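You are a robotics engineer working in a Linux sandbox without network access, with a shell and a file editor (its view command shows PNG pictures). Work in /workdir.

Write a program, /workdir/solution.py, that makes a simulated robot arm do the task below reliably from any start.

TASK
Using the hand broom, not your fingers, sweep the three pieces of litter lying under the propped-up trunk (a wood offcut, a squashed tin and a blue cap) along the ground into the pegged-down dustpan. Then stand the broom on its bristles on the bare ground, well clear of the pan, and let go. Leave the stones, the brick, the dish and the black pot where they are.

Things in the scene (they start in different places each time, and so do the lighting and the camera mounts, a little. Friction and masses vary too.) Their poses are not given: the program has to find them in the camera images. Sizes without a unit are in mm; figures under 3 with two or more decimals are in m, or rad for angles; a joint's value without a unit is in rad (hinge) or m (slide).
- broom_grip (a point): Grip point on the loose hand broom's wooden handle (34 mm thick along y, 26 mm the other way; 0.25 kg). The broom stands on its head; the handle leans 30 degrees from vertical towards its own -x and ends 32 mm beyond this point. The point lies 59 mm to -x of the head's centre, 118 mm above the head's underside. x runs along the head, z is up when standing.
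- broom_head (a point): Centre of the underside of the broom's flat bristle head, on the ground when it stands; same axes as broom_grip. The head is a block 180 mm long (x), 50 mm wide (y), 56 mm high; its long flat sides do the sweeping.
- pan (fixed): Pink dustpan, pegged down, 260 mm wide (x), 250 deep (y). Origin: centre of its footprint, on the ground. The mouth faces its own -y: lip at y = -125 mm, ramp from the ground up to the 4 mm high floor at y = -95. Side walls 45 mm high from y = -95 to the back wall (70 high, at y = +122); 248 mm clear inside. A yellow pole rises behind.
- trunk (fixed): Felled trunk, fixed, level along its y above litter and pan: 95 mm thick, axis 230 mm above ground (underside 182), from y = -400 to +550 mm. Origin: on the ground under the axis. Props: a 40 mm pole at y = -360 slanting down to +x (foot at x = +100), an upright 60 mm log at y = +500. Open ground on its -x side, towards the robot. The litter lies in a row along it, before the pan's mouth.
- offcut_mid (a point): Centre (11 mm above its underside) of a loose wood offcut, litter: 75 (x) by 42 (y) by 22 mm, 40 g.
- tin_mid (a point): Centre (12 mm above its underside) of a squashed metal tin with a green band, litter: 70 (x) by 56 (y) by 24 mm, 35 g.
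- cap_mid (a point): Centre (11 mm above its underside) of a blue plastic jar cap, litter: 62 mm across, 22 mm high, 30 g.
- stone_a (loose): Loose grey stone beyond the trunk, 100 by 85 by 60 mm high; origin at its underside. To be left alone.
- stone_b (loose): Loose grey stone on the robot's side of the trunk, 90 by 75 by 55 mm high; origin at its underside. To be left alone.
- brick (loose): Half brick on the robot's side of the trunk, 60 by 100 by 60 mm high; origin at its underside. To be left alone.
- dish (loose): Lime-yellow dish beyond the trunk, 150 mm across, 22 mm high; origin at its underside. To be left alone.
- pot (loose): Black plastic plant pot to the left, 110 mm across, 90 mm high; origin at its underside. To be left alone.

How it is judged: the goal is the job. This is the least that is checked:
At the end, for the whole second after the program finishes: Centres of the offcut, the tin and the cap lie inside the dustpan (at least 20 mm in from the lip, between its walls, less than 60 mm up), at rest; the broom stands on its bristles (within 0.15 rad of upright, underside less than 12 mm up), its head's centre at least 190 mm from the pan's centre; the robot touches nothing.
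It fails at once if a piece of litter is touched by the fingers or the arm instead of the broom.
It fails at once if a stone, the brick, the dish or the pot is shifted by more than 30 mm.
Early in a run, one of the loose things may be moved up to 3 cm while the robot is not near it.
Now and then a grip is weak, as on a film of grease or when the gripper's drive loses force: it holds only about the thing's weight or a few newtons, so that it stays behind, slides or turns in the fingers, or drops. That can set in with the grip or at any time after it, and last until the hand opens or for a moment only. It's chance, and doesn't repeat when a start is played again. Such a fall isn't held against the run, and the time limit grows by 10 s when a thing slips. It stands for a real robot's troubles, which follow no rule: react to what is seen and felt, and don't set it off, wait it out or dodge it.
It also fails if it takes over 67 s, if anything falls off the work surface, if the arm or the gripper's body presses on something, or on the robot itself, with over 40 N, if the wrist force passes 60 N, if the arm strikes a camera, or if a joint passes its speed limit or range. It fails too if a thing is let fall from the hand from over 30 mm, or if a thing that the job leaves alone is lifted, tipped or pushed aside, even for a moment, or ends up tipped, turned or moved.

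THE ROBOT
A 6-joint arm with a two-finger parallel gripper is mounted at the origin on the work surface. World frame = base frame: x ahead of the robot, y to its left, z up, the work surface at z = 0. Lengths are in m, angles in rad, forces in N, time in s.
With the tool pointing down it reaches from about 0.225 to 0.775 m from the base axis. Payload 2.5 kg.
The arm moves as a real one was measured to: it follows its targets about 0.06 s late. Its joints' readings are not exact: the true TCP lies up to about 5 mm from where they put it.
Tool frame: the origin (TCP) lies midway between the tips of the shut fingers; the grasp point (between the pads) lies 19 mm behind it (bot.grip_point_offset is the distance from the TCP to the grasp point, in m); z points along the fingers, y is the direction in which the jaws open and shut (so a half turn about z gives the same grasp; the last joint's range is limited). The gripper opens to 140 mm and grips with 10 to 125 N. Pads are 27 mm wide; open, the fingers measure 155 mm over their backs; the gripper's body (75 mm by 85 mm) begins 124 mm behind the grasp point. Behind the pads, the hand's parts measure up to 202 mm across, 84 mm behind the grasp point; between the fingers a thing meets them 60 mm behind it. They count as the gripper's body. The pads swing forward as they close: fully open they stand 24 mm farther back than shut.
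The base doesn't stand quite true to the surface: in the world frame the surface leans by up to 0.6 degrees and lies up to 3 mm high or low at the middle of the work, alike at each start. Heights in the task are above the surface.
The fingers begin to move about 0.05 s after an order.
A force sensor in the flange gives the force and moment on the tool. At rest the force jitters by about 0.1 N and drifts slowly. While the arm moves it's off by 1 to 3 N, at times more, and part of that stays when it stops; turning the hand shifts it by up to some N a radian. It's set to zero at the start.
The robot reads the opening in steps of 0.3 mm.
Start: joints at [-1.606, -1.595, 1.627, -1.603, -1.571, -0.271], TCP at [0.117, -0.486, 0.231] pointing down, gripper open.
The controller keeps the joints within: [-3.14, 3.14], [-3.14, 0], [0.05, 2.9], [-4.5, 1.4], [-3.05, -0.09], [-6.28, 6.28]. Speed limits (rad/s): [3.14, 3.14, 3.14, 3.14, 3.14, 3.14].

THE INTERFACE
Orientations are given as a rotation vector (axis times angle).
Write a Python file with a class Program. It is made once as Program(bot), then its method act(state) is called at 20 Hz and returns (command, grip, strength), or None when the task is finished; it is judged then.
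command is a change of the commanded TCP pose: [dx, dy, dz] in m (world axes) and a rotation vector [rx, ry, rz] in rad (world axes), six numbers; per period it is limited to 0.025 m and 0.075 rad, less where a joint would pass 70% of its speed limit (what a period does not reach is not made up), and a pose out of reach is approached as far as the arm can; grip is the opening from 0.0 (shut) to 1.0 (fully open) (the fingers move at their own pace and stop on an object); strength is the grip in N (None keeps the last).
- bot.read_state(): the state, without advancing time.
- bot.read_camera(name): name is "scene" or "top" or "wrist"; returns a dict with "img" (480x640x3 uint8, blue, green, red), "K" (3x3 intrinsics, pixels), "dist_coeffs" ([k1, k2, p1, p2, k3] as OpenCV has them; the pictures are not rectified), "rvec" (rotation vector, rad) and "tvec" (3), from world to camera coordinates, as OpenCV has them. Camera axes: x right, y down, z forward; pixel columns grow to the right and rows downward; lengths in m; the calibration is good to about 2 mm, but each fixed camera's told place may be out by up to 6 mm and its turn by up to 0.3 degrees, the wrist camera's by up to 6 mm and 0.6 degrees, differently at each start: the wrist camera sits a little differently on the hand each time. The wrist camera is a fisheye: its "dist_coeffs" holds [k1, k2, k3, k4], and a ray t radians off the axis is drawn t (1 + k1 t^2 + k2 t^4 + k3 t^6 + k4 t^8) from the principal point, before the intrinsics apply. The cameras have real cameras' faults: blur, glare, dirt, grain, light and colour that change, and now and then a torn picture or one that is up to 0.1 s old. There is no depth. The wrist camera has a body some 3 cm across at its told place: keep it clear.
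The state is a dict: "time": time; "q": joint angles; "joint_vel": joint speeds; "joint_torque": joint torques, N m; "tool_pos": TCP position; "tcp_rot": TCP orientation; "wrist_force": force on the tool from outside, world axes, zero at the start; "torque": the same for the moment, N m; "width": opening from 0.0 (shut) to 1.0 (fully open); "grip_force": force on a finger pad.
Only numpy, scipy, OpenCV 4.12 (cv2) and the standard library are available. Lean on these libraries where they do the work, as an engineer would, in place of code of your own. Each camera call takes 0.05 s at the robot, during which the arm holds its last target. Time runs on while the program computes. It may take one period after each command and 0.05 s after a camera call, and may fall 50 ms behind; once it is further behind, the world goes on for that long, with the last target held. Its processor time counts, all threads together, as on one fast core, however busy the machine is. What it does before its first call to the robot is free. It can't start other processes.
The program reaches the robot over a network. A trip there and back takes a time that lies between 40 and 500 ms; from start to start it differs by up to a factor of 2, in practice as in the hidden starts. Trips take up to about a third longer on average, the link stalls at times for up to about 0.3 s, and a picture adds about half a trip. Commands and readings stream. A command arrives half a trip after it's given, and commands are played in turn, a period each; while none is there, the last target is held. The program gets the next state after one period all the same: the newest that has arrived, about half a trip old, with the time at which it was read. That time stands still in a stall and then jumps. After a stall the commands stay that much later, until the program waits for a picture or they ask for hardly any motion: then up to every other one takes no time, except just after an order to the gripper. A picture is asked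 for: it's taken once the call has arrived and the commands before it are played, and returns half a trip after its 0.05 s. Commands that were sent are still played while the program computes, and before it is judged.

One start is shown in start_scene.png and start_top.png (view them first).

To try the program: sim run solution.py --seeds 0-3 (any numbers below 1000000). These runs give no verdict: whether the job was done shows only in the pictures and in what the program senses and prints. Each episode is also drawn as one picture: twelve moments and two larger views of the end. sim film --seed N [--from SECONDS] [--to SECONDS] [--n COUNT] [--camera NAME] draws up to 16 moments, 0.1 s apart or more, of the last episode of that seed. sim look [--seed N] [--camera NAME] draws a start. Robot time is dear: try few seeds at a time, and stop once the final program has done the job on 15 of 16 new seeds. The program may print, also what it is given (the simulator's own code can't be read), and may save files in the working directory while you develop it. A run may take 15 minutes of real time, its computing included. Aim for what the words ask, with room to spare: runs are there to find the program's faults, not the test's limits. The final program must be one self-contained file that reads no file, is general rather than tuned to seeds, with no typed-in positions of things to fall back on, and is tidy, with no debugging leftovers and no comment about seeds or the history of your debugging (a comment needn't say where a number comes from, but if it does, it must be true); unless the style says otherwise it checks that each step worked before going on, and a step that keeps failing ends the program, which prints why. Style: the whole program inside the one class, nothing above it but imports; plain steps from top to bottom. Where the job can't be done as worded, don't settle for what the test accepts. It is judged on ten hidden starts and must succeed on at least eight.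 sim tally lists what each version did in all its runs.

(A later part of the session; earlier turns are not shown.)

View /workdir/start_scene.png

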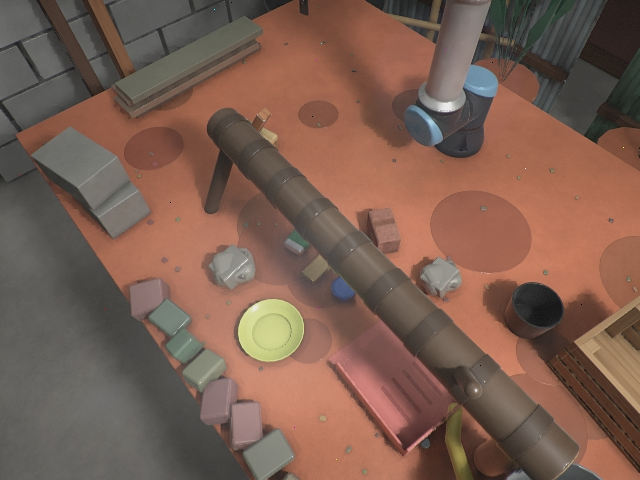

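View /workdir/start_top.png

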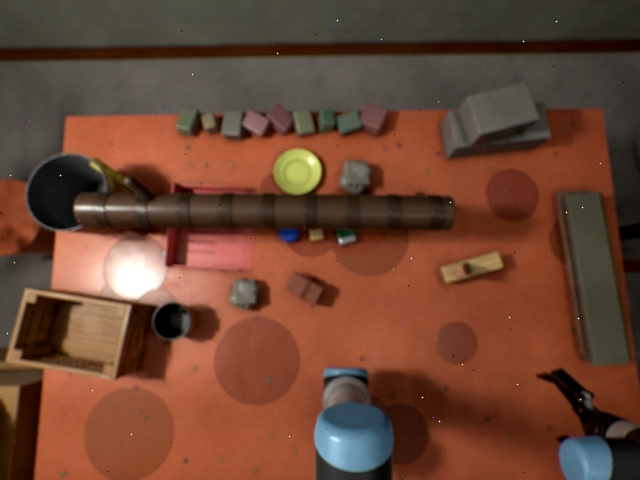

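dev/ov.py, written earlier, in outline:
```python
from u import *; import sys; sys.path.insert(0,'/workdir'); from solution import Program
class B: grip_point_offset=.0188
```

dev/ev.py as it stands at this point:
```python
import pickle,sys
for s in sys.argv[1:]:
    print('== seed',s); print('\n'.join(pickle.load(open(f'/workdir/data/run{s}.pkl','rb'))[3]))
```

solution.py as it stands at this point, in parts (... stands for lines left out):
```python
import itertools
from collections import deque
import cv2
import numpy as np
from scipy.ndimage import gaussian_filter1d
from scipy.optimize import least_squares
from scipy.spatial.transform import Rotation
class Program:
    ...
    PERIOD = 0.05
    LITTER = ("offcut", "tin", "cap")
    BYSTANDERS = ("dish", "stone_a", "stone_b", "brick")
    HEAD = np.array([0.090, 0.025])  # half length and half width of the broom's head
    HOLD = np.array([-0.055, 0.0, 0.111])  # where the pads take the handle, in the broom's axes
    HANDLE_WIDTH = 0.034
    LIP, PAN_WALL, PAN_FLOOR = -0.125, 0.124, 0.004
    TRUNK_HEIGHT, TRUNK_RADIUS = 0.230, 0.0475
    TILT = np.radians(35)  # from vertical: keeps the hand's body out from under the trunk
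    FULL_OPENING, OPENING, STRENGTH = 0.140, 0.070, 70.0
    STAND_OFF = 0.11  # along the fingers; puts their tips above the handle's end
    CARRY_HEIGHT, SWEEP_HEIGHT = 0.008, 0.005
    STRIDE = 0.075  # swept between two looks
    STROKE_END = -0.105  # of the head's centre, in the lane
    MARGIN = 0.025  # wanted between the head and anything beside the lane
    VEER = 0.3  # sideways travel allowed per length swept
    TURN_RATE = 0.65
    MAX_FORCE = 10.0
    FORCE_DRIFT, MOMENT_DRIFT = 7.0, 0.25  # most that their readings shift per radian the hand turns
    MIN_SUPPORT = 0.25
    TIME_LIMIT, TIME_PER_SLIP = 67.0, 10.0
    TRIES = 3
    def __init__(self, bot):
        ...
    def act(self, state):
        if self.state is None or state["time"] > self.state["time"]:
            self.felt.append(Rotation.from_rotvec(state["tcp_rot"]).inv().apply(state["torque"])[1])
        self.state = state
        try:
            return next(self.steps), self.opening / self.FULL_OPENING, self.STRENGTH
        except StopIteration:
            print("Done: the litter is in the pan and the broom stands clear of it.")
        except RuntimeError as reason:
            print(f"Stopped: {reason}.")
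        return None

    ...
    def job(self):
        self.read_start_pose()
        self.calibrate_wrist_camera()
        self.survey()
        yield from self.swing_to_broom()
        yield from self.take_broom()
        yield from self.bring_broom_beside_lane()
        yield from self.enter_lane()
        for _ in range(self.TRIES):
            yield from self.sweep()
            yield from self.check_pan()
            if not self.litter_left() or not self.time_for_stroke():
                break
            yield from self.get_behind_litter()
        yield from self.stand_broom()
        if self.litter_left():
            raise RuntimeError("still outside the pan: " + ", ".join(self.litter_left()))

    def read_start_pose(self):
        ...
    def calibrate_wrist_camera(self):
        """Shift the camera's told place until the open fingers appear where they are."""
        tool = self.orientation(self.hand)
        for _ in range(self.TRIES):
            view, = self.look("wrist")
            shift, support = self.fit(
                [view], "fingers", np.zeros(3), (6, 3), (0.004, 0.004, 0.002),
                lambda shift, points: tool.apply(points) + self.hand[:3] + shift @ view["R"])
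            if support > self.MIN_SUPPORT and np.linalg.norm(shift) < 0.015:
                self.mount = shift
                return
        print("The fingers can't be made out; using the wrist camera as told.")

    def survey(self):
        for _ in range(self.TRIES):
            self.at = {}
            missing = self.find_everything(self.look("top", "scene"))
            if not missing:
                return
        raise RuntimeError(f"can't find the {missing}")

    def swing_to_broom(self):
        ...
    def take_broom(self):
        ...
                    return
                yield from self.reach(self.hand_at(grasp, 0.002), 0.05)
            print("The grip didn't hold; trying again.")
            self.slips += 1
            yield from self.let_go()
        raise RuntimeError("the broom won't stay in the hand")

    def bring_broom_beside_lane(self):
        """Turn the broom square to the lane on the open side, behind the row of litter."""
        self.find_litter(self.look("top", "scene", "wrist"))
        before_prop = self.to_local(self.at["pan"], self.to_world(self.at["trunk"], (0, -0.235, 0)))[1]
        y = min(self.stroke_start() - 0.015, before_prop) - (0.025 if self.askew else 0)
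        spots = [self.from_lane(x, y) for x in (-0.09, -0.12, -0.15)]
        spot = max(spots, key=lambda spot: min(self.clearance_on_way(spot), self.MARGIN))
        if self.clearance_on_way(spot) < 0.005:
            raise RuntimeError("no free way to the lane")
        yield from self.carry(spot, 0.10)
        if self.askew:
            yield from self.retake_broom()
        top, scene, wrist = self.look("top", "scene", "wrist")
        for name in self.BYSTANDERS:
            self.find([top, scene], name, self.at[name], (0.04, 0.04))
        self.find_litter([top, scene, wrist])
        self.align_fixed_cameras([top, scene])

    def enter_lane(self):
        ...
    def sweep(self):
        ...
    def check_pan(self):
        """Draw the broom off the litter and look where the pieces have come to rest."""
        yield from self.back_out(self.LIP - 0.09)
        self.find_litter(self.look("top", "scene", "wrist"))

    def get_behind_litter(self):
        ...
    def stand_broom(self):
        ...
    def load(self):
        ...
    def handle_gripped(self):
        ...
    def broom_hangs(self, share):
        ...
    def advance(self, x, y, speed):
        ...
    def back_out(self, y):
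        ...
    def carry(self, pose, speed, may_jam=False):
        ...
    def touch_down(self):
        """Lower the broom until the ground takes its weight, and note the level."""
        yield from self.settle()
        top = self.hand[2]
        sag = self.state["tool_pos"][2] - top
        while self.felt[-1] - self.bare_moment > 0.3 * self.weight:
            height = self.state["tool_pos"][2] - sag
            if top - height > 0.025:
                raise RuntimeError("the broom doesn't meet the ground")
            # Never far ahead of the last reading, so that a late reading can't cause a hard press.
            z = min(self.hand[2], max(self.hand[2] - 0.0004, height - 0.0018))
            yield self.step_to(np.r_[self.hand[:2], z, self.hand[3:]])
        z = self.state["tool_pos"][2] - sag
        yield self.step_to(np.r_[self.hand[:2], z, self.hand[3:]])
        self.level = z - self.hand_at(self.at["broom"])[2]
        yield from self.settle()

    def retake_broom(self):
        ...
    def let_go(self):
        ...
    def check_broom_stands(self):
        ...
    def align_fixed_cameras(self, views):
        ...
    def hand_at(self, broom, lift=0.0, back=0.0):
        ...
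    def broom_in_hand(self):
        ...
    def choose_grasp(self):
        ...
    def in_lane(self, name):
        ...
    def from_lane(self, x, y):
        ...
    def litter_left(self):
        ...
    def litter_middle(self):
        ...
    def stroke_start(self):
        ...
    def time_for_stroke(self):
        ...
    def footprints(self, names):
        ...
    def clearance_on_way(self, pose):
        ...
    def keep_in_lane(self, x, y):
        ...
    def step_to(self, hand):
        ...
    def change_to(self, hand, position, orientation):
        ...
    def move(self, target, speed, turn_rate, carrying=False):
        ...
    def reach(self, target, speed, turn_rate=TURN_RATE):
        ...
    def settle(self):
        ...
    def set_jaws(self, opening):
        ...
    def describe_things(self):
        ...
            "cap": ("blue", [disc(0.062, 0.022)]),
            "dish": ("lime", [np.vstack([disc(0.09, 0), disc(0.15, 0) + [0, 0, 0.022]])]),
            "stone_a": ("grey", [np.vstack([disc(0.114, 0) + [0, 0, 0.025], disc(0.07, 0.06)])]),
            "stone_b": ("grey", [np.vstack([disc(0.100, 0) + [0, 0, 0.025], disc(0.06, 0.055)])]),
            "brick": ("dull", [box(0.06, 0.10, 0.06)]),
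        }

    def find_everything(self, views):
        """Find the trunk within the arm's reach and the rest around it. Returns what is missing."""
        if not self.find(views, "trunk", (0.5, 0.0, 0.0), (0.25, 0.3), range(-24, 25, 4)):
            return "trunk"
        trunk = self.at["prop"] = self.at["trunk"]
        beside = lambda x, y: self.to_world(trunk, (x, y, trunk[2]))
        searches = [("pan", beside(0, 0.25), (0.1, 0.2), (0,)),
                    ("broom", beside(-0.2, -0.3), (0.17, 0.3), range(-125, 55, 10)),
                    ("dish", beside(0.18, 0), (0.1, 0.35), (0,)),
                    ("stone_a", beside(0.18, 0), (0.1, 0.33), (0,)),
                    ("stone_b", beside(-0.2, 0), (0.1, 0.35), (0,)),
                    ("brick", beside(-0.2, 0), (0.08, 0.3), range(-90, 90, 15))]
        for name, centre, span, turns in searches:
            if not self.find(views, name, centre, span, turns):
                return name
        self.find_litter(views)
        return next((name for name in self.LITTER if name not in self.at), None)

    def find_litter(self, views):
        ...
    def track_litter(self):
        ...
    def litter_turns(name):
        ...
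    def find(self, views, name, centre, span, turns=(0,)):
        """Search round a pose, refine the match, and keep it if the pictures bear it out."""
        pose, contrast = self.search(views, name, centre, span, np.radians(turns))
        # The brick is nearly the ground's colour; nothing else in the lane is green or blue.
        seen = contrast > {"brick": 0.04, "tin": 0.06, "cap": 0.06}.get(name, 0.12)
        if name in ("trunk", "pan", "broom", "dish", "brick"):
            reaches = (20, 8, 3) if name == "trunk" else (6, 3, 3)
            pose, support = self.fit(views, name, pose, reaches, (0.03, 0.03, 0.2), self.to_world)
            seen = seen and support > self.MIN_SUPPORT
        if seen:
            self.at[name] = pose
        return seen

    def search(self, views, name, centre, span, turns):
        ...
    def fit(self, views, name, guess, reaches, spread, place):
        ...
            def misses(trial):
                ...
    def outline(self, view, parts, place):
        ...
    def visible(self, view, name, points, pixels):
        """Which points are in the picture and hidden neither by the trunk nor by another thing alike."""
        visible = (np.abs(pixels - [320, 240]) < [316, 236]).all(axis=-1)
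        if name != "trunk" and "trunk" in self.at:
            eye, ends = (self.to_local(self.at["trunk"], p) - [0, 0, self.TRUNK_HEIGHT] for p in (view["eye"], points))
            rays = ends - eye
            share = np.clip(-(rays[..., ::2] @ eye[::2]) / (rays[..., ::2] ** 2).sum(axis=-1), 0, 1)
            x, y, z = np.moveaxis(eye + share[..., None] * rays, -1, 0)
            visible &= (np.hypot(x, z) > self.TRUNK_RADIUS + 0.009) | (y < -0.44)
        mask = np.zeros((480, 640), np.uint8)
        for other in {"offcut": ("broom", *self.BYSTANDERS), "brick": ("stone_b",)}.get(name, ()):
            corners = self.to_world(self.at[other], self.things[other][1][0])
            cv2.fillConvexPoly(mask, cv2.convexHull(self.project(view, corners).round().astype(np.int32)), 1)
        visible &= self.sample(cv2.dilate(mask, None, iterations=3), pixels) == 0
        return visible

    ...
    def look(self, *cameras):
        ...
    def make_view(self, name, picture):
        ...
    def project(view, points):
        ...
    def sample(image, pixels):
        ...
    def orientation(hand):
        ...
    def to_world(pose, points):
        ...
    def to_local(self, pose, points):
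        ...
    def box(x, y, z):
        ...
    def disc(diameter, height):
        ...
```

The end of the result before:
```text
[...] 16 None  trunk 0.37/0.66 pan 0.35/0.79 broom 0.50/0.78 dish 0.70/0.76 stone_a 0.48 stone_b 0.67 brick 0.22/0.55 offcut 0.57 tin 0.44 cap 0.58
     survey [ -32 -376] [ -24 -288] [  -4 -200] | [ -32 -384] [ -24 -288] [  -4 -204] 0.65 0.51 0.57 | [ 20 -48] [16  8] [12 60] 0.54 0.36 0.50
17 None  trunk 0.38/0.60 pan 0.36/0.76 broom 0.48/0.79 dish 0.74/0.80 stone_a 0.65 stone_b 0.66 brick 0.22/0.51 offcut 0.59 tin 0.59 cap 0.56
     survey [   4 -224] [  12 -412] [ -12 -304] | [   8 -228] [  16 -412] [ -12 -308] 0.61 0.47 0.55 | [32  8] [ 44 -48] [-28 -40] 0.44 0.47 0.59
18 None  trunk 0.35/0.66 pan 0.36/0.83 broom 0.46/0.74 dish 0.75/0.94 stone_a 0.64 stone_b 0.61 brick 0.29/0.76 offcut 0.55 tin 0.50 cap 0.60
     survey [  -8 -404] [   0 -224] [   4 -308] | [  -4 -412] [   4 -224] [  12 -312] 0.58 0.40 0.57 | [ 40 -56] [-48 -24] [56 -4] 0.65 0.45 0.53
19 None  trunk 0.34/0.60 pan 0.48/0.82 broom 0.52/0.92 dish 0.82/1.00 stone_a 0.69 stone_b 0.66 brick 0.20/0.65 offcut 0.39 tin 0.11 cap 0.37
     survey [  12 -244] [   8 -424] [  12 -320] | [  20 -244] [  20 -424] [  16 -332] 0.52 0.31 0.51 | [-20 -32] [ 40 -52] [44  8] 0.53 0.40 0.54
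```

```bash
cd /workdir; python3 - <<'E'
s=open('solution.py').read()
def rep(a,b):
    global s
    assert s.count(a)==1,a
    s=s.replace(a,b)
def span(a,b): return s[s.index(a):s.index(b)]
rep('''        self.find_litter(views)
        return next((name for name in self.LITTER if name not in self.at), None)
''','''        return None
''')
rep("Find the trunk within the arm's reach and the rest around it. Returns what is missing.","Find the trunk within the arm's reach and the large things around it. Returns what is missing.")
s=s.replace("find_everything","find_layout")
rep('''        self.find_litter(self.look("top", "scene", "wrist"))
        before_prop''','''        before_prop''')
rep('''        yield from self.bring_broom_beside_lane()
''','''        self.survey_litter()
        yield from self.bring_broom_beside_lane()
''')
rep('''    def bring_broom_beside_lane(self):''','''    def survey_litter(self):
        """Done from by the broom, where the wrist camera sees under the trunk."""
        for _ in range(self.TRIES):
            self.find_litter(self.look("top", "scene", "wrist"))
            missing = [name for name in self.LITTER if name not in self.at]
            if not missing:
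                return
        raise RuntimeError("can't find the " + ", ".join(missing))

    def bring_broom_beside_lane(self):''')
rep("seen = seen and support > self.MIN_SUPPORT",'seen = seen and (support > self.MIN_SUPPORT or name == "brick")')
rep('''        for _ in range(self.TRIES):
            views = self.look("top", "scene", "wrist")
            if not self.find(views, "broom", self.at["broom"], (0.07, 0.07), range(-32, 33, 8)):''','''        for span in (0.07, 0.07, 0.14):
            views = self.look("top", "scene", "wrist")
            if not self.find(views, "broom", self.at["broom"], (span, span), range(-32, 33, 8)):''')
rep(span('        top = self.hand[2]\n','        self.level = z -'),'''        lowest = self.hand[2] - 0.025
        sag = self.state["tool_pos"][2] - self.hand[2]
        for _ in range(200):
            z = self.state["tool_pos"][2] - sag
            if self.felt[-1] - self.bare_moment < 0.3 * self.weight:
                break
            # Never far ahead of the last reading, so that a late reading can't cause a hard press.
            next_z = np.clip(max(z - 0.0018, lowest), self.hand[2] - 0.0004, self.hand[2])
            yield self.step_to(np.r_[self.hand[:2], next_z, self.hand[3:]])
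        else:
            raise RuntimeError("the broom doesn't meet the ground")
        yield self.step_to(np.r_[self.hand[:2], z, self.hand[3:]])
''')
rep("hidden neither by the trunk nor by another thing alike","hidden neither by the trunk nor by a thing of like colour")
open('solution.py','w').write(s)
E
sed -n 1,440p solution.py; awk 'length>120' solution.py | wc -l; wc -l solution.py
```

```text
import itertools
from collections import deque

import cv2
import numpy as np
from scipy.ndimage import gaussian_filter1d
from scipy.optimize import least_squares
from scipy.spatial.transform import Rotation


class Program:
    """Sweeps the litter from under the trunk into the dustpan, then stands the broom.

    A thing's pose is (x, y, yaw) on the ground; the hand's is (x, y, z, yaw, tilt).
    The lane is the strip of ground before the pan's mouth, in the pan's axes.
    The broom is always carried a few mm up, so that if it slips it lands on its bristles.
    """

    PERIOD = 0.05
    LITTER = ("offcut", "tin", "cap")
    BYSTANDERS = ("dish", "stone_a", "stone_b", "brick")

    HEAD = np.array([0.090, 0.025])  # half length and half width of the broom's head
    HOLD = np.array([-0.055, 0.0, 0.111])  # where the pads take the handle, in the broom's axes
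    HANDLE_WIDTH = 0.034
    LIP, PAN_WALL, PAN_FLOOR = -0.125, 0.124, 0.004
    TRUNK_HEIGHT, TRUNK_RADIUS = 0.230, 0.0475

    TILT = np.radians(35)  # from vertical: keeps the hand's body out from under the trunk
    FULL_OPENING, OPENING, STRENGTH = 0.140, 0.070, 70.0
    STAND_OFF = 0.11  # along the fingers; puts their tips above the handle's end
    CARRY_HEIGHT, SWEEP_HEIGHT = 0.008, 0.005
    STRIDE = 0.075  # swept between two looks
    STROKE_END = -0.105  # of the head's centre, in the lane
    MARGIN = 0.025  # wanted between the head and anything beside the lane
    VEER = 0.3  # sideways travel allowed per length swept
    TURN_RATE = 0.65
    MAX_FORCE = 10.0
    FORCE_DRIFT, MOMENT_DRIFT = 7.0, 0.25  # most that their readings shift per radian the hand turns
    MIN_SUPPORT = 0.25
    TIME_LIMIT, TIME_PER_SLIP = 67.0, 10.0
    TRIES = 3

    def __init__(self, bot):
        cv2.setNumThreads(1)
        self.bot = bot
        self.things = self.describe_things()
        self.at = {}  # poses found so far, by name
        self.mount = np.zeros(3)  # correction to the wrist camera's told place
        self.map_shift = np.zeros(3)  # correction to the fixed cameras' told places
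        self.state = None
        self.felt = deque(maxlen=5)  # latest moments about the jaws' axis
        self.hand = None  # as commanded
        self.opening = self.FULL_OPENING
        self.free_force = np.zeros(3)  # the force read while nothing is touched
        self.bare_moment = 0.0  # of the empty hand
        self.weight = None  # moment that the broom adds; None while it isn't held
        self.askew = False  # whether it was grasped at an angle
        self.level = 0.0  # how far the hand is lifted when the bristles meet the ground
        self.height = self.CARRY_HEIGHT
        self.trail = []  # the broom's stops in the lane
        self.slips = 0
        self.steps = self.job()

    def act(self, state):
        if self.state is None or state["time"] > self.state["time"]:
            self.felt.append(Rotation.from_rotvec(state["tcp_rot"]).inv().apply(state["torque"])[1])
        self.state = state
        try:
            return next(self.steps), self.opening / self.FULL_OPENING, self.STRENGTH
        except StopIteration:
            print("Done: the litter is in the pan and the broom stands clear of it.")
        except RuntimeError as reason:
            print(f"Stopped: {reason}.")
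        return None

    # ---------------------------------------------------------------- the job

    def job(self):
        self.read_start_pose()
        self.calibrate_wrist_camera()
        self.survey()
        yield from self.swing_to_broom()
        yield from self.take_broom()
        self.survey_litter()
        yield from self.bring_broom_beside_lane()
        yield from self.enter_lane()
        for _ in range(self.TRIES):
            yield from self.sweep()
            yield from self.check_pan()
            if not self.litter_left() or not self.time_for_stroke():
                break
            yield from self.get_behind_litter()
        yield from self.stand_broom()
        if self.litter_left():
            raise RuntimeError("still outside the pan: " + ", ".join(self.litter_left()))

    def read_start_pose(self):
        tool_x = Rotation.from_rotvec(self.state["tcp_rot"]).apply([1, 0, 0])
        self.hand = np.r_[self.state["tool_pos"], np.arctan2(-tool_x[1], -tool_x[0]), 0.0]

    def calibrate_wrist_camera(self):
        """Shift the camera's told place until the open fingers appear where they are."""
        tool = self.orientation(self.hand)
        for _ in range(self.TRIES):
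            view, = self.look("wrist")
            shift, support = self.fit(
                [view], "fingers", np.zeros(3), (6, 3), (0.004, 0.004, 0.002),
                lambda shift, points: tool.apply(points) + self.hand[:3] + shift @ view["R"])
            if support > self.MIN_SUPPORT and np.linalg.norm(shift) < 0.015:
                self.mount = shift
                return
        print("The fingers can't be made out; using the wrist camera as told.")

    def survey(self):
        for _ in range(self.TRIES):
            self.at = {}
            missing = self.find_layout(self.look("top", "scene"))
            if not missing:
                return
        raise RuntimeError(f"can't find the {missing}")

    def swing_to_broom(self):
        """Turn the hand while it still points down: tilted, its wrist would swing near the base."""
        self.opening = self.OPENING
        target = self.hand_at(self.choose_grasp(), back=self.STAND_OFF)
        x, y = self.hand[:2] + 0.85 * (target[:2] - self.hand[:2])
        yield from self.reach(np.array([x, y, self.hand[2], target[3], 0.0]), 0.3, 1.2)

    def take_broom(self):
        """Look at the broom from close by, grasp it and lift it until its weight is felt."""
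        for least_weight in (0.38, 0.33, 0.28, 0.25):  # N m; half as much is felt if its tip stays down
            yield from self.reach(self.hand_at(self.choose_grasp(), back=self.STAND_OFF), 0.2)
            yield from self.check_broom_stands()
            grasp = self.choose_grasp()
            yield from self.reach(self.hand_at(grasp, back=self.STAND_OFF), 0.15)
            yield from self.reach(self.hand_at(grasp), 0.12)
            yield from self.settle()
            self.bare_moment = np.median(self.felt)
            self.askew = abs(grasp[2] - self.at["broom"][2]) > 0.05
            yield from self.set_jaws(0.0)
            if self.handle_gripped():
                self.at["broom"], self.level = grasp, 0.0
                yield from self.reach(self.hand_at(grasp, self.CARRY_HEIGHT), 0.05)
                yield from self.settle()
                if self.handle_gripped() and self.load() > least_weight:
                    self.weight = self.load()
                    return
                yield from self.reach(self.hand_at(grasp, 0.002), 0.05)
            print("The grip didn't hold; trying again.")
            self.slips += 1
            yield from self.let_go()
        raise RuntimeError("the broom won't stay in the hand")

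    def survey_litter(self):
        """Done from by the broom, where the wrist camera sees under the trunk."""
        for _ in range(self.TRIES):
            self.find_litter(self.look("top", "scene", "wrist"))
            missing = [name for name in self.LITTER if name not in self.at]
            if not missing:
                return
        raise RuntimeError("can't find the " + ", ".join(missing))

    def bring_broom_beside_lane(self):
        """Turn the broom square to the lane on the open side, behind the row of litter."""
        before_prop = self.to_local(self.at["pan"], self.to_world(self.at["trunk"], (0, -0.235, 0)))[1]
        y = min(self.stroke_start() - 0.015, before_prop) - (0.025 if self.askew else 0)
        spots = [self.from_lane(x, y) for x in (-0.09, -0.12, -0.15)]
        spot = max(spots, key=lambda spot: min(self.clearance_on_way(spot), self.MARGIN))
        if self.clearance_on_way(spot) < 0.005:
            raise RuntimeError("no free way to the lane")
        yield from self.carry(spot, 0.10)
        if self.askew:
            yield from self.retake_broom()
        top, scene, wrist = self.look("top", "scene", "wrist")
        for name in self.BYSTANDERS:
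            self.find([top, scene], name, self.at[name], (0.04, 0.04))
        self.find_litter([top, scene, wrist])
        self.align_fixed_cameras([top, scene])

    def enter_lane(self):
        """Slide the broom in under the trunk, feel for the ground and hold it just above."""
        x, y = self.in_lane("broom")
        y = min(y, self.stroke_start())
        yield from self.carry(self.from_lane(x, y), 0.10)
        yield from self.advance(self.litter_middle(), y, 0.10)
        yield from self.touch_down()
        self.height = self.SWEEP_HEIGHT
        yield from self.reach(self.hand_at(self.at["broom"], self.level + self.height), 0.05)
        yield from self.settle()

    def sweep(self):
        """One stroke into the pan, stride by stride, steering to keep the litter before the head."""
        y = self.in_lane("broom")[1]
        veer = self.VEER * self.STRIDE
        strides = int(np.ceil((self.STROKE_END - y) / self.STRIDE))
        for y in np.linspace(y, self.STROKE_END, strides + 1)[1:]:
            x = self.in_lane("broom")[0]
            speed = 0.05 if y > self.LIP - self.STRIDE else 0.09  # litter may catch on the pan's walls
            if not (yield from self.advance(np.clip(self.litter_middle(), x - veer, x + veer), y, speed)):
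                print("The stroke met resistance and was cut short.")
                return
            self.track_litter()

    def check_pan(self):
        """Draw the broom off the litter and look where the pieces have come to rest."""
        yield from self.back_out(self.LIP - 0.09)
        self.find_litter(self.look("top", "scene", "wrist"))

    def get_behind_litter(self):
        print("Sweeping again for: " + ", ".join(self.litter_left()))
        yield from self.back_out(self.stroke_start())
        yield from self.advance(self.litter_middle(), self.in_lane("broom")[1], 0.10)

    def stand_broom(self):
        """Stand the broom where the first stroke began, on ground that was just swept."""
        yield from self.back_out(-np.inf)
        yield from self.touch_down()
        yield from self.let_go()
        yield from self.check_broom_stands()

    # ---------------------------------------------------------------- handling the broom

    def load(self):
        """Moment that the broom puts on the hand; it falls as the ground takes the weight."""
        return np.median(self.felt) - self.bare_moment

    def handle_gripped(self):
        excess = self.state["width"] * self.FULL_OPENING - self.HANDLE_WIDTH
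        return -0.005 < excess < (0.018 if self.askew else 0.005) and self.state["grip_force"] > self.STRENGTH / 2

    def broom_hangs(self, share):
        return self.handle_gripped() and self.load() > share * self.weight

    def advance(self, x, y, speed):
        """Carry the broom to a place in the lane and add it to the trail. False if it jams."""
        pose = self.from_lane(self.keep_in_lane(x, y), y)
        arrived = yield from self.carry(pose, speed, may_jam=bool(self.trail))
        if arrived:
            self.trail.append(pose)
        return arrived

    def back_out(self, y):
        """Retrace the trail, which is known to be free, to a distance along the lane or to its start."""
        yield from self.carry(self.trail[-1], 0.12)
        while len(self.trail) > 1 and self.in_lane("broom")[1] > y:
            self.trail.pop()
            yield from self.carry(self.trail[-1], 0.12)

    def carry(self, pose, speed, may_jam=False):
        """Carry the broom to a pose, taking it anew if it slips. False if it jams on the way."""
        near_pan = self.to_local(self.at["pan"], pose)[1] > self.LIP - self.HEAD[1] - self.STRIDE
        jams = 0
        for _ in range(2 * self.TRIES):
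            target = self.hand_at(pose, self.level + self.height + near_pan * self.PAN_FLOOR)
            outcome = yield from self.move(target, speed, self.TURN_RATE, carrying=True)
            self.at["broom"] = self.broom_in_hand()
            if outcome == "arrived":
                return True
            yield from self.settle()
            if not self.broom_hangs(0.8):
                print("The broom slipped or grounded; taking it anew.")
                self.slips += 1
                yield from self.retake_broom()
            elif outcome == "blocked":
                jams, speed = jams + 1, 0.02
                if jams == 2 and may_jam:
                    return False
                if jams == 2:
                    raise RuntimeError("the broom keeps running into something")
        raise RuntimeError("the broom keeps slipping")

    def touch_down(self):
        """Lower the broom until the ground takes its weight, and note the level."""
        yield from self.settle()
        lowest = self.hand[2] - 0.025
        sag = self.state["tool_pos"][2] - self.hand[2]
        for _ in range(200):
            z = self.state["tool_pos"][2] - sag
            if self.felt[-1] - self.bare_moment < 0.3 * self.weight:
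                break
            # Never far ahead of the last reading, so that a late reading can't cause a hard press.
            next_z = np.clip(max(z - 0.0018, lowest), self.hand[2] - 0.0004, self.hand[2])
            yield self.step_to(np.r_[self.hand[:2], next_z, self.hand[3:]])
        else:
            raise RuntimeError("the broom doesn't meet the ground")
        yield self.step_to(np.r_[self.hand[:2], z, self.hand[3:]])
        self.level = z - self.hand_at(self.at["broom"])[2]
        yield from self.settle()

    def retake_broom(self):
        yield from self.touch_down()
        yield from self.let_go()
        yield from self.take_broom()

    def let_go(self):
        self.weight = None
        yield from self.set_jaws(self.OPENING)
        yield from self.reach(self.hand_at(self.broom_in_hand(), back=self.STAND_OFF), 0.15)

    def check_broom_stands(self):
        """Find the standing broom with all cameras; the wrist's then places it against the fingers."""
        yield from self.settle()
        for span in (0.07, 0.07, 0.14):
            views = self.look("top", "scene", "wrist")
            if not self.find(views, "broom", self.at["broom"], (span, span), range(-32, 33, 8)):
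                continue
            rough = self.at["broom"]
            fine, support = self.fit(views[-1:], "broom", rough[:2], (5, 3), (0.01, 0.01),
                                     lambda xy, points: self.to_world((*xy, rough[2]), points))
            along, across = np.abs(self.to_local(rough, (*fine, 0))[:2])
            if support > 0.5 and along < 0.02 and across < 0.012:
                self.at["broom"] = np.r_[fine, rough[2]]
            return
        raise RuntimeError("the broom isn't seen standing")

    def align_fixed_cameras(self, views):
        """Shift the fixed cameras, and all they found, so that they see the held broom where the arm has it."""
        held = self.at["broom"]
        seen, support = self.fit(views, "broom", held[:2], (6, 3), (0.01, 0.01),
                                 lambda xy, points: self.to_world((*xy, held[2]), points) + [0, 0, self.height])
        shift = np.r_[held[:2] - seen, 0]
        if support > 0.5 and np.linalg.norm(shift) < 0.025:
            self.map_shift += shift
            self.at = {name: pose if name == "broom" else pose + shift for name, pose in self.at.items()}

    # ---------------------------------------------------------------- planning

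    def hand_at(self, broom, lift=0.0, back=0.0):
        """The hand's pose for holding the broom, lifted or drawn back along the fingers."""
        along = np.array([np.sin(self.TILT), 0.0, -np.cos(self.TILT)])
        tip = self.HOLD + along * (self.bot.grip_point_offset - back) + [0, 0, lift]
        return np.r_[self.to_world(broom, tip), broom[2], self.TILT]

    def broom_in_hand(self):
        tip = self.to_world((0, 0, self.hand[3]), self.hand_at(np.zeros(3))[:3])
        return np.r_[self.hand[:2] - tip[:2], self.hand[3]]

    def choose_grasp(self):
        """The broom's pose, turned about its handle as far as the hand needs to miss the trunk.

        Held askew like that, it can be carried to open ground and taken squarely there.
        """
        broom, trunk = self.at["broom"], self.at["trunk"]
        knuckles = itertools.product((-0.015, 0.015), (-0.067, 0.067), np.linspace(-0.29, -0.08, 12))
        body = itertools.product((-0.04, 0.04), (-0.04, 0.04), np.linspace(-0.35, -0.14, 12))
        outline = np.array([*knuckles, *body])  # drawn out along the way in from the stand-off
        grasps, gaps = [], []
        for turn in np.radians(range(0, 26, 5)):
            yaw = broom[2] + turn * np.sign(trunk[2] - broom[2])
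            centre = self.to_world(broom, self.HOLD) - self.to_world((0, 0, yaw), self.HOLD)
            grasps.append(np.r_[centre[:2], yaw])
            hand = self.hand_at(grasps[-1])
            x, _, z = self.to_local(trunk, self.orientation(hand).apply(outline) + hand[:3]).T
            gaps.append(min(np.hypot(x, z - self.TRUNK_HEIGHT).min() - self.TRUNK_RADIUS, 0.012))
        if max(gaps) < 0:
            raise RuntimeError("the broom stands too close to the trunk for the hand")
        return grasps[np.argmax(gaps)]

    def in_lane(self, name):
        return self.to_local(self.at["pan"], self.at[name])[:2]

    def from_lane(self, x, y):
        return self.to_world(self.at["pan"], (x, y, self.at["pan"][2]))

    def litter_left(self):
        inside = lambda x, y: abs(x) < self.PAN_WALL and y > self.LIP + 0.035
        return [name for name in self.LITTER if not inside(*self.in_lane(name))]

    def litter_middle(self):
        """Where across the lane the head is centred on the litter that is still ahead of it."""
        places = [self.in_lane(name) for name in self.litter_left()]
        ahead = [x for x, y in places if y > self.in_lane("broom")[1]] or [x for x, _ in places] or [0.0]
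        return (min(ahead) + max(ahead)) / 2

    def stroke_start(self):
        return min(self.in_lane(name)[1] for name in self.litter_left() or self.LITTER) - 0.085

    def time_for_stroke(self):
        needed = 12.0 + 45.0 * (self.STROKE_END - self.stroke_start())  # with standing the broom afterwards
        return self.state["time"] + needed < self.TIME_LIMIT + self.TIME_PER_SLIP * self.slips

    def footprints(self, names):
        """Points round the edges of things, seen from above."""
        edges = []
        for name in names:
            corners = self.to_world(self.at[name], np.vstack(self.things[name][1]))
            corners = corners[cv2.convexHull(corners[:, :2].astype(np.float32), returnPoints=False)[:, 0]]
            edges.extend(np.linspace(corners, np.roll(corners, 1, axis=0), 6))
        return np.vstack(edges)

    def clearance_on_way(self, pose):
        """Least gap between the head and anything on the ground, on a straight way to a pose."""
        points = self.footprints(self.LITTER + self.BYSTANDERS + ("prop", "pan"))
        gaps = [(np.abs(self.to_local(on_way, points)[:, :2]) - self.HEAD).max(axis=1).min()
                for on_way in np.linspace(self.at["broom"], pose, 20)[1:]]
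        return min(gaps)

    def keep_in_lane(self, x, y):
        """The nearest x to the wanted one at which the head clears both sides of the lane at y."""
        pan = self.at["pan"]
        walls = list(itertools.product((-self.PAN_WALL, self.PAN_WALL), (-0.095, -0.05), (0,)))
        # Farther in than this the hand would come near the trunk.
        hand_limit = [(self.HEAD[0] + self.MARGIN + 0.02, along, 0) for along in np.arange(-0.4, 0.4, 0.05)]
        points = np.vstack([self.to_local(pan, self.footprints(self.BYSTANDERS + ("prop",))), walls,
                            self.to_local(pan, self.to_world(self.at["trunk"], hand_limit))])
        width = np.abs(points[:, 0]) - self.HEAD[0]
        width += self.VEER * np.maximum(np.abs(points[:, 1] - y) - self.HEAD[1] - self.STRIDE / 2, 0)
        low, high = -width[points[:, 0] < 0].min(), width[points[:, 0] > 0].min()
        margin = min((high - low) / 2, self.MARGIN)
        if margin < 0.003:
            raise RuntimeError("the lane is too narrow for the broom")
        return np.clip(x, low + margin, high - margin)

    # ---------------------------------------------------------------- motion

    def step_to(self, hand):
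        command = self.change_to(hand, self.hand[:3], self.orientation(self.hand))
        self.hand = hand
        return command

    def change_to(self, hand, position, orientation):
        return np.r_[hand[:3] - position, (self.orientation(hand) * orientation.inv()).as_rotvec()]

    def move(self, target, speed, turn_rate, carrying=False):
        """Move straight, with speed ramps. Returns "arrived", "blocked" or "slipped"."""
        start, change = self.hand, target - self.hand
        duration = max(np.linalg.norm(change[:3]) / speed, np.linalg.norm(change[3:]) / turn_rate)
        if duration < 0.002:
            return "arrived"
        count = int(np.ceil(duration / self.PERIOD))
        pace = np.convolve(np.ones(count), np.ones(min(count + 1, 6)))
        turn = np.linalg.norm(change[3:]) / len(pace)
        limit = self.MAX_FORCE + np.linalg.norm(self.state["wrist_force"] - self.free_force)
        for share in np.cumsum(pace) / pace.sum():
            yield self.step_to(start + share * change)
            push = self.state["wrist_force"] - self.free_force
            drift = 0.03 + self.FORCE_DRIFT * turn
            self.free_force += np.clip(push, -drift, drift)
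            if carrying:
0
734 solution.py
```

```bash
cd /workdir; python3 - <<'E'
s=open('solution.py').read()
def rep(a,b):
    global s
    assert s.count(a)==1,a
    s=s.replace(a,b)
rep("        jams = 0\n","        alarms = jams = 0\n")
rep('''            if not self.broom_hangs(0.8):
''','''            alarms += outcome == "slipped"  # a jolt can raise one, so the first is checked at rest
            if alarms > 1 or not self.broom_hangs(0.8):
''')
rep('''                self.slips += 1
                yield from self.retake_broom()
''','''                self.slips += 1
                alarms = 0
                yield from self.retake_broom()
''')
rep("Done from by the broom, where the wrist camera sees under the trunk.","Find the pieces once the hand is at the broom, where its camera sees under the trunk.")
open('solution.py','w').write(s)
E
sed -n 440,740p solution.py | sed -n 1,150p; cd dev; python3 - <<'E'
from ov import *
for s in (0,1,2,5,6,7,8,9,10,11,12,13,14,15,16,17,18,19):
    log,pics,at,ev,mount=pickle.load(open(f'/workdir/data/run{s}.pkl','rb'))
    p=Program(B()); sc=[x for x in pics if x[1]=='scene']; tp=[x for x in pics if x[1]=='top']
    p.find_layout([p.make_view('top',tp[0][2]),p.make_view('scene',sc[0][2])]); a=dict(p.at); out=''
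    V=[p.make_view('top',tp[-1][2]),p.make_view('scene',sc[-1][2])]
    for n in p.BYSTANDERS: p.find(V,n,a[n],(.04,.04)); out+=' %s %.1f'%(n,1000*np.linalg.norm((p.at[n]-a[n])[:2]))
    p.at=at; pts=p.footprints(p.BYSTANDERS); g=9
    for t,st,h,w,b in log:
        if w: p.hand=h; g=min(g,(abs(p.to_local(p.broom_in_hand(),pts)[:,:2])-p.HEAD).max(1).min())
    print(s,'moved mm:',out,' least gap %.0f'%(1000*g))
E
```

```text
            drift = 0.03 + self.FORCE_DRIFT * turn
            self.free_force += np.clip(push, -drift, drift)
            if carrying:
                drift = self.MOMENT_DRIFT * turn
                self.bare_moment += np.clip(self.load() - self.weight, -drift, drift)
            if np.linalg.norm(push) > limit:
                relief = self.state["tool_pos"] + 0.005 * push / np.linalg.norm(push)
                for hand in np.linspace(self.hand, np.r_[relief, self.hand[3:]], 7)[1:]:
                    yield self.step_to(hand)
                return "blocked"
            if carrying and not self.broom_hangs(0.65):
                return "slipped"
        return "arrived"

    def reach(self, target, speed, turn_rate=TURN_RATE):
        if (yield from self.move(target, speed, turn_rate)) != "arrived":
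            raise RuntimeError("the hand ran into something")

    def settle(self):
        """Hold still until the arm rests at its target, making up what the controller cut off."""
        calm, since = 0, self.state["time"]
        yield from itertools.repeat(np.zeros(6), 4)  # readings lag behind commands
        for _ in range(100):
            yield np.zeros(6)
            calm = calm + 1 if np.abs(self.state["joint_vel"]).max() < 0.02 else 0
            short = self.change_to(self.hand, self.state["tool_pos"], Rotation.from_rotvec(self.state["tcp_rot"]))
            if calm >= 3 and np.linalg.norm(short[:3]) < 0.003 and np.linalg.norm(short[3:]) < 0.01:
                return
            if calm >= 10 and self.state["time"] > since + 1.2:
                yield from itertools.repeat(short / 8, 8)
                calm, since = 0, self.state["time"]
        raise RuntimeError("the arm doesn't reach its target")

    def set_jaws(self, opening):
        """Order an opening and wait until the fingers are there or press on something."""
        self.opening = opening
        for _ in range(40):
            yield np.zeros(6)
            there = abs(self.state["width"] * self.FULL_OPENING - opening) < 0.003
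            if there or (opening == 0 and self.handle_gripped()):
                return

    # ---------------------------------------------------------------- finding things

    def describe_things(self):
        """Each thing's colour and its convex parts, as corner points in its own axes."""
        box, disc = self.box, self.disc
        lean = Rotation.from_euler("y", -30, degrees=True)
        handle = lean.apply(box(0.026, 0.034, 0.104) - [0, 0, 0.072]) + [-0.059, 0, 0.118]
        trunk = disc(2 * self.TRUNK_RADIUS, 0.95)[:, [0, 2, 1]] + [0, -0.4, self.TRUNK_HEIGHT]
        pad = box(0.027, 0.0075, 0.045) - [0, 0, 0.069]
        return {
            "fingers": ("dark", [pad + [0, 0.07375, 0], pad - [0, 0.07375, 0]]),
            "trunk": ("bark", [trunk]),
            "prop": ("bark", [box(0.07, 0.04, 0.07) + [0.085, -0.36, 0]]),  # its foot, in the trunk's axes
            "pan": ("pink", [box(0.26, 0.25, 0.001), box(0.26, 0.22, 0.045) + [0, 0.015, 0],
                             box(0.26, 0.006, 0.07) + [0, 0.122, 0]]),
            "broom": ("wood", [box(*2 * self.HEAD, 0.056), handle]),
            "offcut": ("wood", [box(0.075, 0.042, 0.022)]),
            "tin": ("green", [box(0.036, 0.056, 0.024)]),  # its band
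            "cap": ("blue", [disc(0.062, 0.022)]),
            "dish": ("lime", [np.vstack([disc(0.09, 0), disc(0.15, 0) + [0, 0, 0.022]])]),
            "stone_a": ("grey", [np.vstack([disc(0.114, 0) + [0, 0, 0.025], disc(0.07, 0.06)])]),
            "stone_b": ("grey", [np.vstack([disc(0.100, 0) + [0, 0, 0.025], disc(0.06, 0.055)])]),
            "brick": ("dull", [box(0.06, 0.10, 0.06)]),
        }

    def find_layout(self, views):
        """Find the trunk within the arm's reach and the large things around it. Returns what is missing."""
        if not self.find(views, "trunk", (0.5, 0.0, 0.0), (0.25, 0.3), range(-24, 25, 4)):
            return "trunk"
        trunk = self.at["prop"] = self.at["trunk"]
        beside = lambda x, y: self.to_world(trunk, (x, y, trunk[2]))
        searches = [("pan", beside(0, 0.25), (0.1, 0.2), (0,)),
                    ("broom", beside(-0.2, -0.3), (0.17, 0.3), range(-125, 55, 10)),
                    ("dish", beside(0.18, 0), (0.1, 0.35), (0,)),
                    ("stone_a", beside(0.18, 0), (0.1, 0.33), (0,)),
                    ("stone_b", beside(-0.2, 0), (0.1, 0.35), (0,)),
                    ("brick", beside(-0.2, 0), (0.08, 0.3), range(-90, 90, 15))]
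        for name, centre, span, turns in searches:
            if not self.find(views, name, centre, span, turns):
                return name
        return None

    def find_litter(self, views):
        """Search the whole lane; a piece that isn't seen keeps its last pose."""
        for name in self.LITTER:
            self.find(views, name, self.from_lane(0, -0.22), (0.15, 0.32), self.litter_turns(name))

    def track_litter(self):
        """Look for each piece only where the last stride can have pushed it."""
        views = self.look("scene", "wrist")
        for name in self.LITTER:
            x, y = self.in_lane(name)
            back, front = y - 0.04, max(y, self.in_lane("broom")[1] + 0.05) + 0.12
            centre = self.from_lane(x, (back + front) / 2)
            self.find(views, name, centre, (0.06, (front - back) / 2), self.litter_turns(name))

    @staticmethod
    def litter_turns(name):
        return (0,) if name == "cap" else range(0, 180, 30)

    def find(self, views, name, centre, span, turns=(0,)):
        """Search round a pose, refine the match, and keep it if the pictures bear it out."""
        pose, contrast = self.search(views, name, centre, span, np.radians(turns))
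        # The brick is nearly the ground's colour; nothing else in the lane is green or blue.
        seen = contrast > {"brick": 0.04, "tin": 0.06, "cap": 0.06}.get(name, 0.12)
        if name in ("trunk", "pan", "broom", "dish", "brick"):
            reaches = (20, 8, 3) if name == "trunk" else (6, 3, 3)
            pose, support = self.fit(views, name, pose, reaches, (0.03, 0.03, 0.2), self.to_world)
            seen = seen and (support > self.MIN_SUPPORT or name == "brick")
        if seen:
            self.at[name] = pose
        return seen

    def search(self, views, name, centre, span, turns):
        """Slide a thing's silhouette over maps of its colour. Returns a pose and its contrast."""
        colour, parts = self.things[name]
        corners = np.vstack(parts) if name == "pan" else parts[0]
        cell, rim = (0.008, 4) if name in ("trunk", "pan") else (0.004, 4)
        z = corners[:, 2].mean()
        casts = []  # the corners as each camera sees them against the plane at z, in cells
        for view in views:
            eye = self.to_local(centre, view["eye"])
            rays = np.array([self.to_world((0, 0, turn), corners) for turn in turns]) - eye
            casts.append((eye + rays * (z - eye[2]) / rays[..., 2:])[..., :2] / cell)
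        half = np.abs(casts).max(axis=(0, 1, 2)).astype(int) + rim + 1
        room = np.round(np.array(span) / cell).astype(int)
        x, y = np.meshgrid(*(np.arange(-n, n + 1) * cell for n in half + room))
        plane = self.to_world(centre, np.dstack([x, y, np.full_like(x, z)]))

        sums = np.zeros((2, 2, len(turns), *(2 * room[::-1] + 1)), np.float32)
        for view, cast in zip(views, casts):
            pixels = self.project(view, plane)
            visible = self.visible(view, name, plane, pixels) * (1 - self.sample(view["burnt"], pixels))
            maps = (visible * self.sample(view[colour], pixels), visible)
            for t, outline in enumerate(cast):
                inside = np.zeros(2 * half[::-1] + 1, np.float32)
                cv2.fillConvexPoly(inside, cv2.convexHull(np.round(outline + half).astype(np.int32)), 1)
                around = cv2.dilate(inside, None, iterations=rim) - inside
                for (k, kernel), (m, values) in itertools.product(enumerate((inside, around)), enumerate(maps)):
                    sums[k, m, t] += cv2.matchTemplate(values, kernel / kernel.sum(), cv2.TM_CCORR)
        (colour_in, seen_in), (colour_around, seen_around) = sums
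        contrast = colour_in / (seen_in + 0.2) - colour_around / (seen_around + 0.01)
        t, row, column = np.unravel_index(contrast.argmax(), contrast.shape)
        offset = (np.array([column, row]) - room) * cell
        return self.to_world(centre, np.r_[offset, centre[2] + turns[t]]), contrast.max()

    def fit(self, views, name, guess, reaches, spread, place):
        """Pull a thing's outline onto colour edges within `reaches` pixels, pass by pass.
0 moved mm:  dish 0.2 stone_a 0.0 stone_b 0.0 brick 1.7  least gap 22
1 moved mm:  dish 0.0 stone_a 0.0 stone_b 0.0 brick 0.4  least gap 27
2 moved mm:  dish 0.2 stone_a 0.0 stone_b 0.0 brick 0.3  least gap 28
5 moved mm:  dish 0.0 stone_a 0.0 stone_b 0.0 brick 0.6  least gap 33
6 moved mm:  dish 0.3 stone_a 0.0 stone_b 0.0 brick 0.9  least gap 25
7 moved mm:  dish 0.0 stone_a 0.0 stone_b 0.0 brick 0.2  least gap 24
8 moved mm:  dish 0.1 stone_a 0.0 stone_b 0.0 brick 0.4  least gap 35
9 moved mm:  dish 0.0 stone_a 5.7 stone_b 4.0 brick 1.7  least gap 25
10 moved mm:  dish 0.1 stone_a 0.0 stone_b 0.0 brick 0.4  least gap 27
11 moved mm:  dish 0.3 stone_a 0.0 stone_b 4.0 brick 2.2  least gap 24
12 moved mm:  dish 0.1 stone_a 0.0 stone_b 0.0 brick 0.1  least gap 25
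13 moved mm:  dish 0.1 stone_a 0.0 stone_b 0.0 brick 1.8  least gap 24
14 moved mm:  dish 0.1 stone_a 0.0 stone_b 0.0 brick 0.3  least gap 27
15 moved mm:  dish 0.0 stone_a 0.0 stone_b 4.0 brick 0.8  least gap 25
16 moved mm:  dish 0.1 stone_a 0.0 stone_b 0.0 brick 3.4  least gap 23
17 moved mm:  dish 0.1 stone_a 5.7 stone_b 0.0 brick 0.3  least gap 25
18 moved mm:  dish 0.3 stone_a 4.0 stone_b 0.0 brick 0.2  least gap 24
19 moved mm:  dish 0.0 stone_a 0.0 stone_b 0.0 brick 0.1  least gap 34
```

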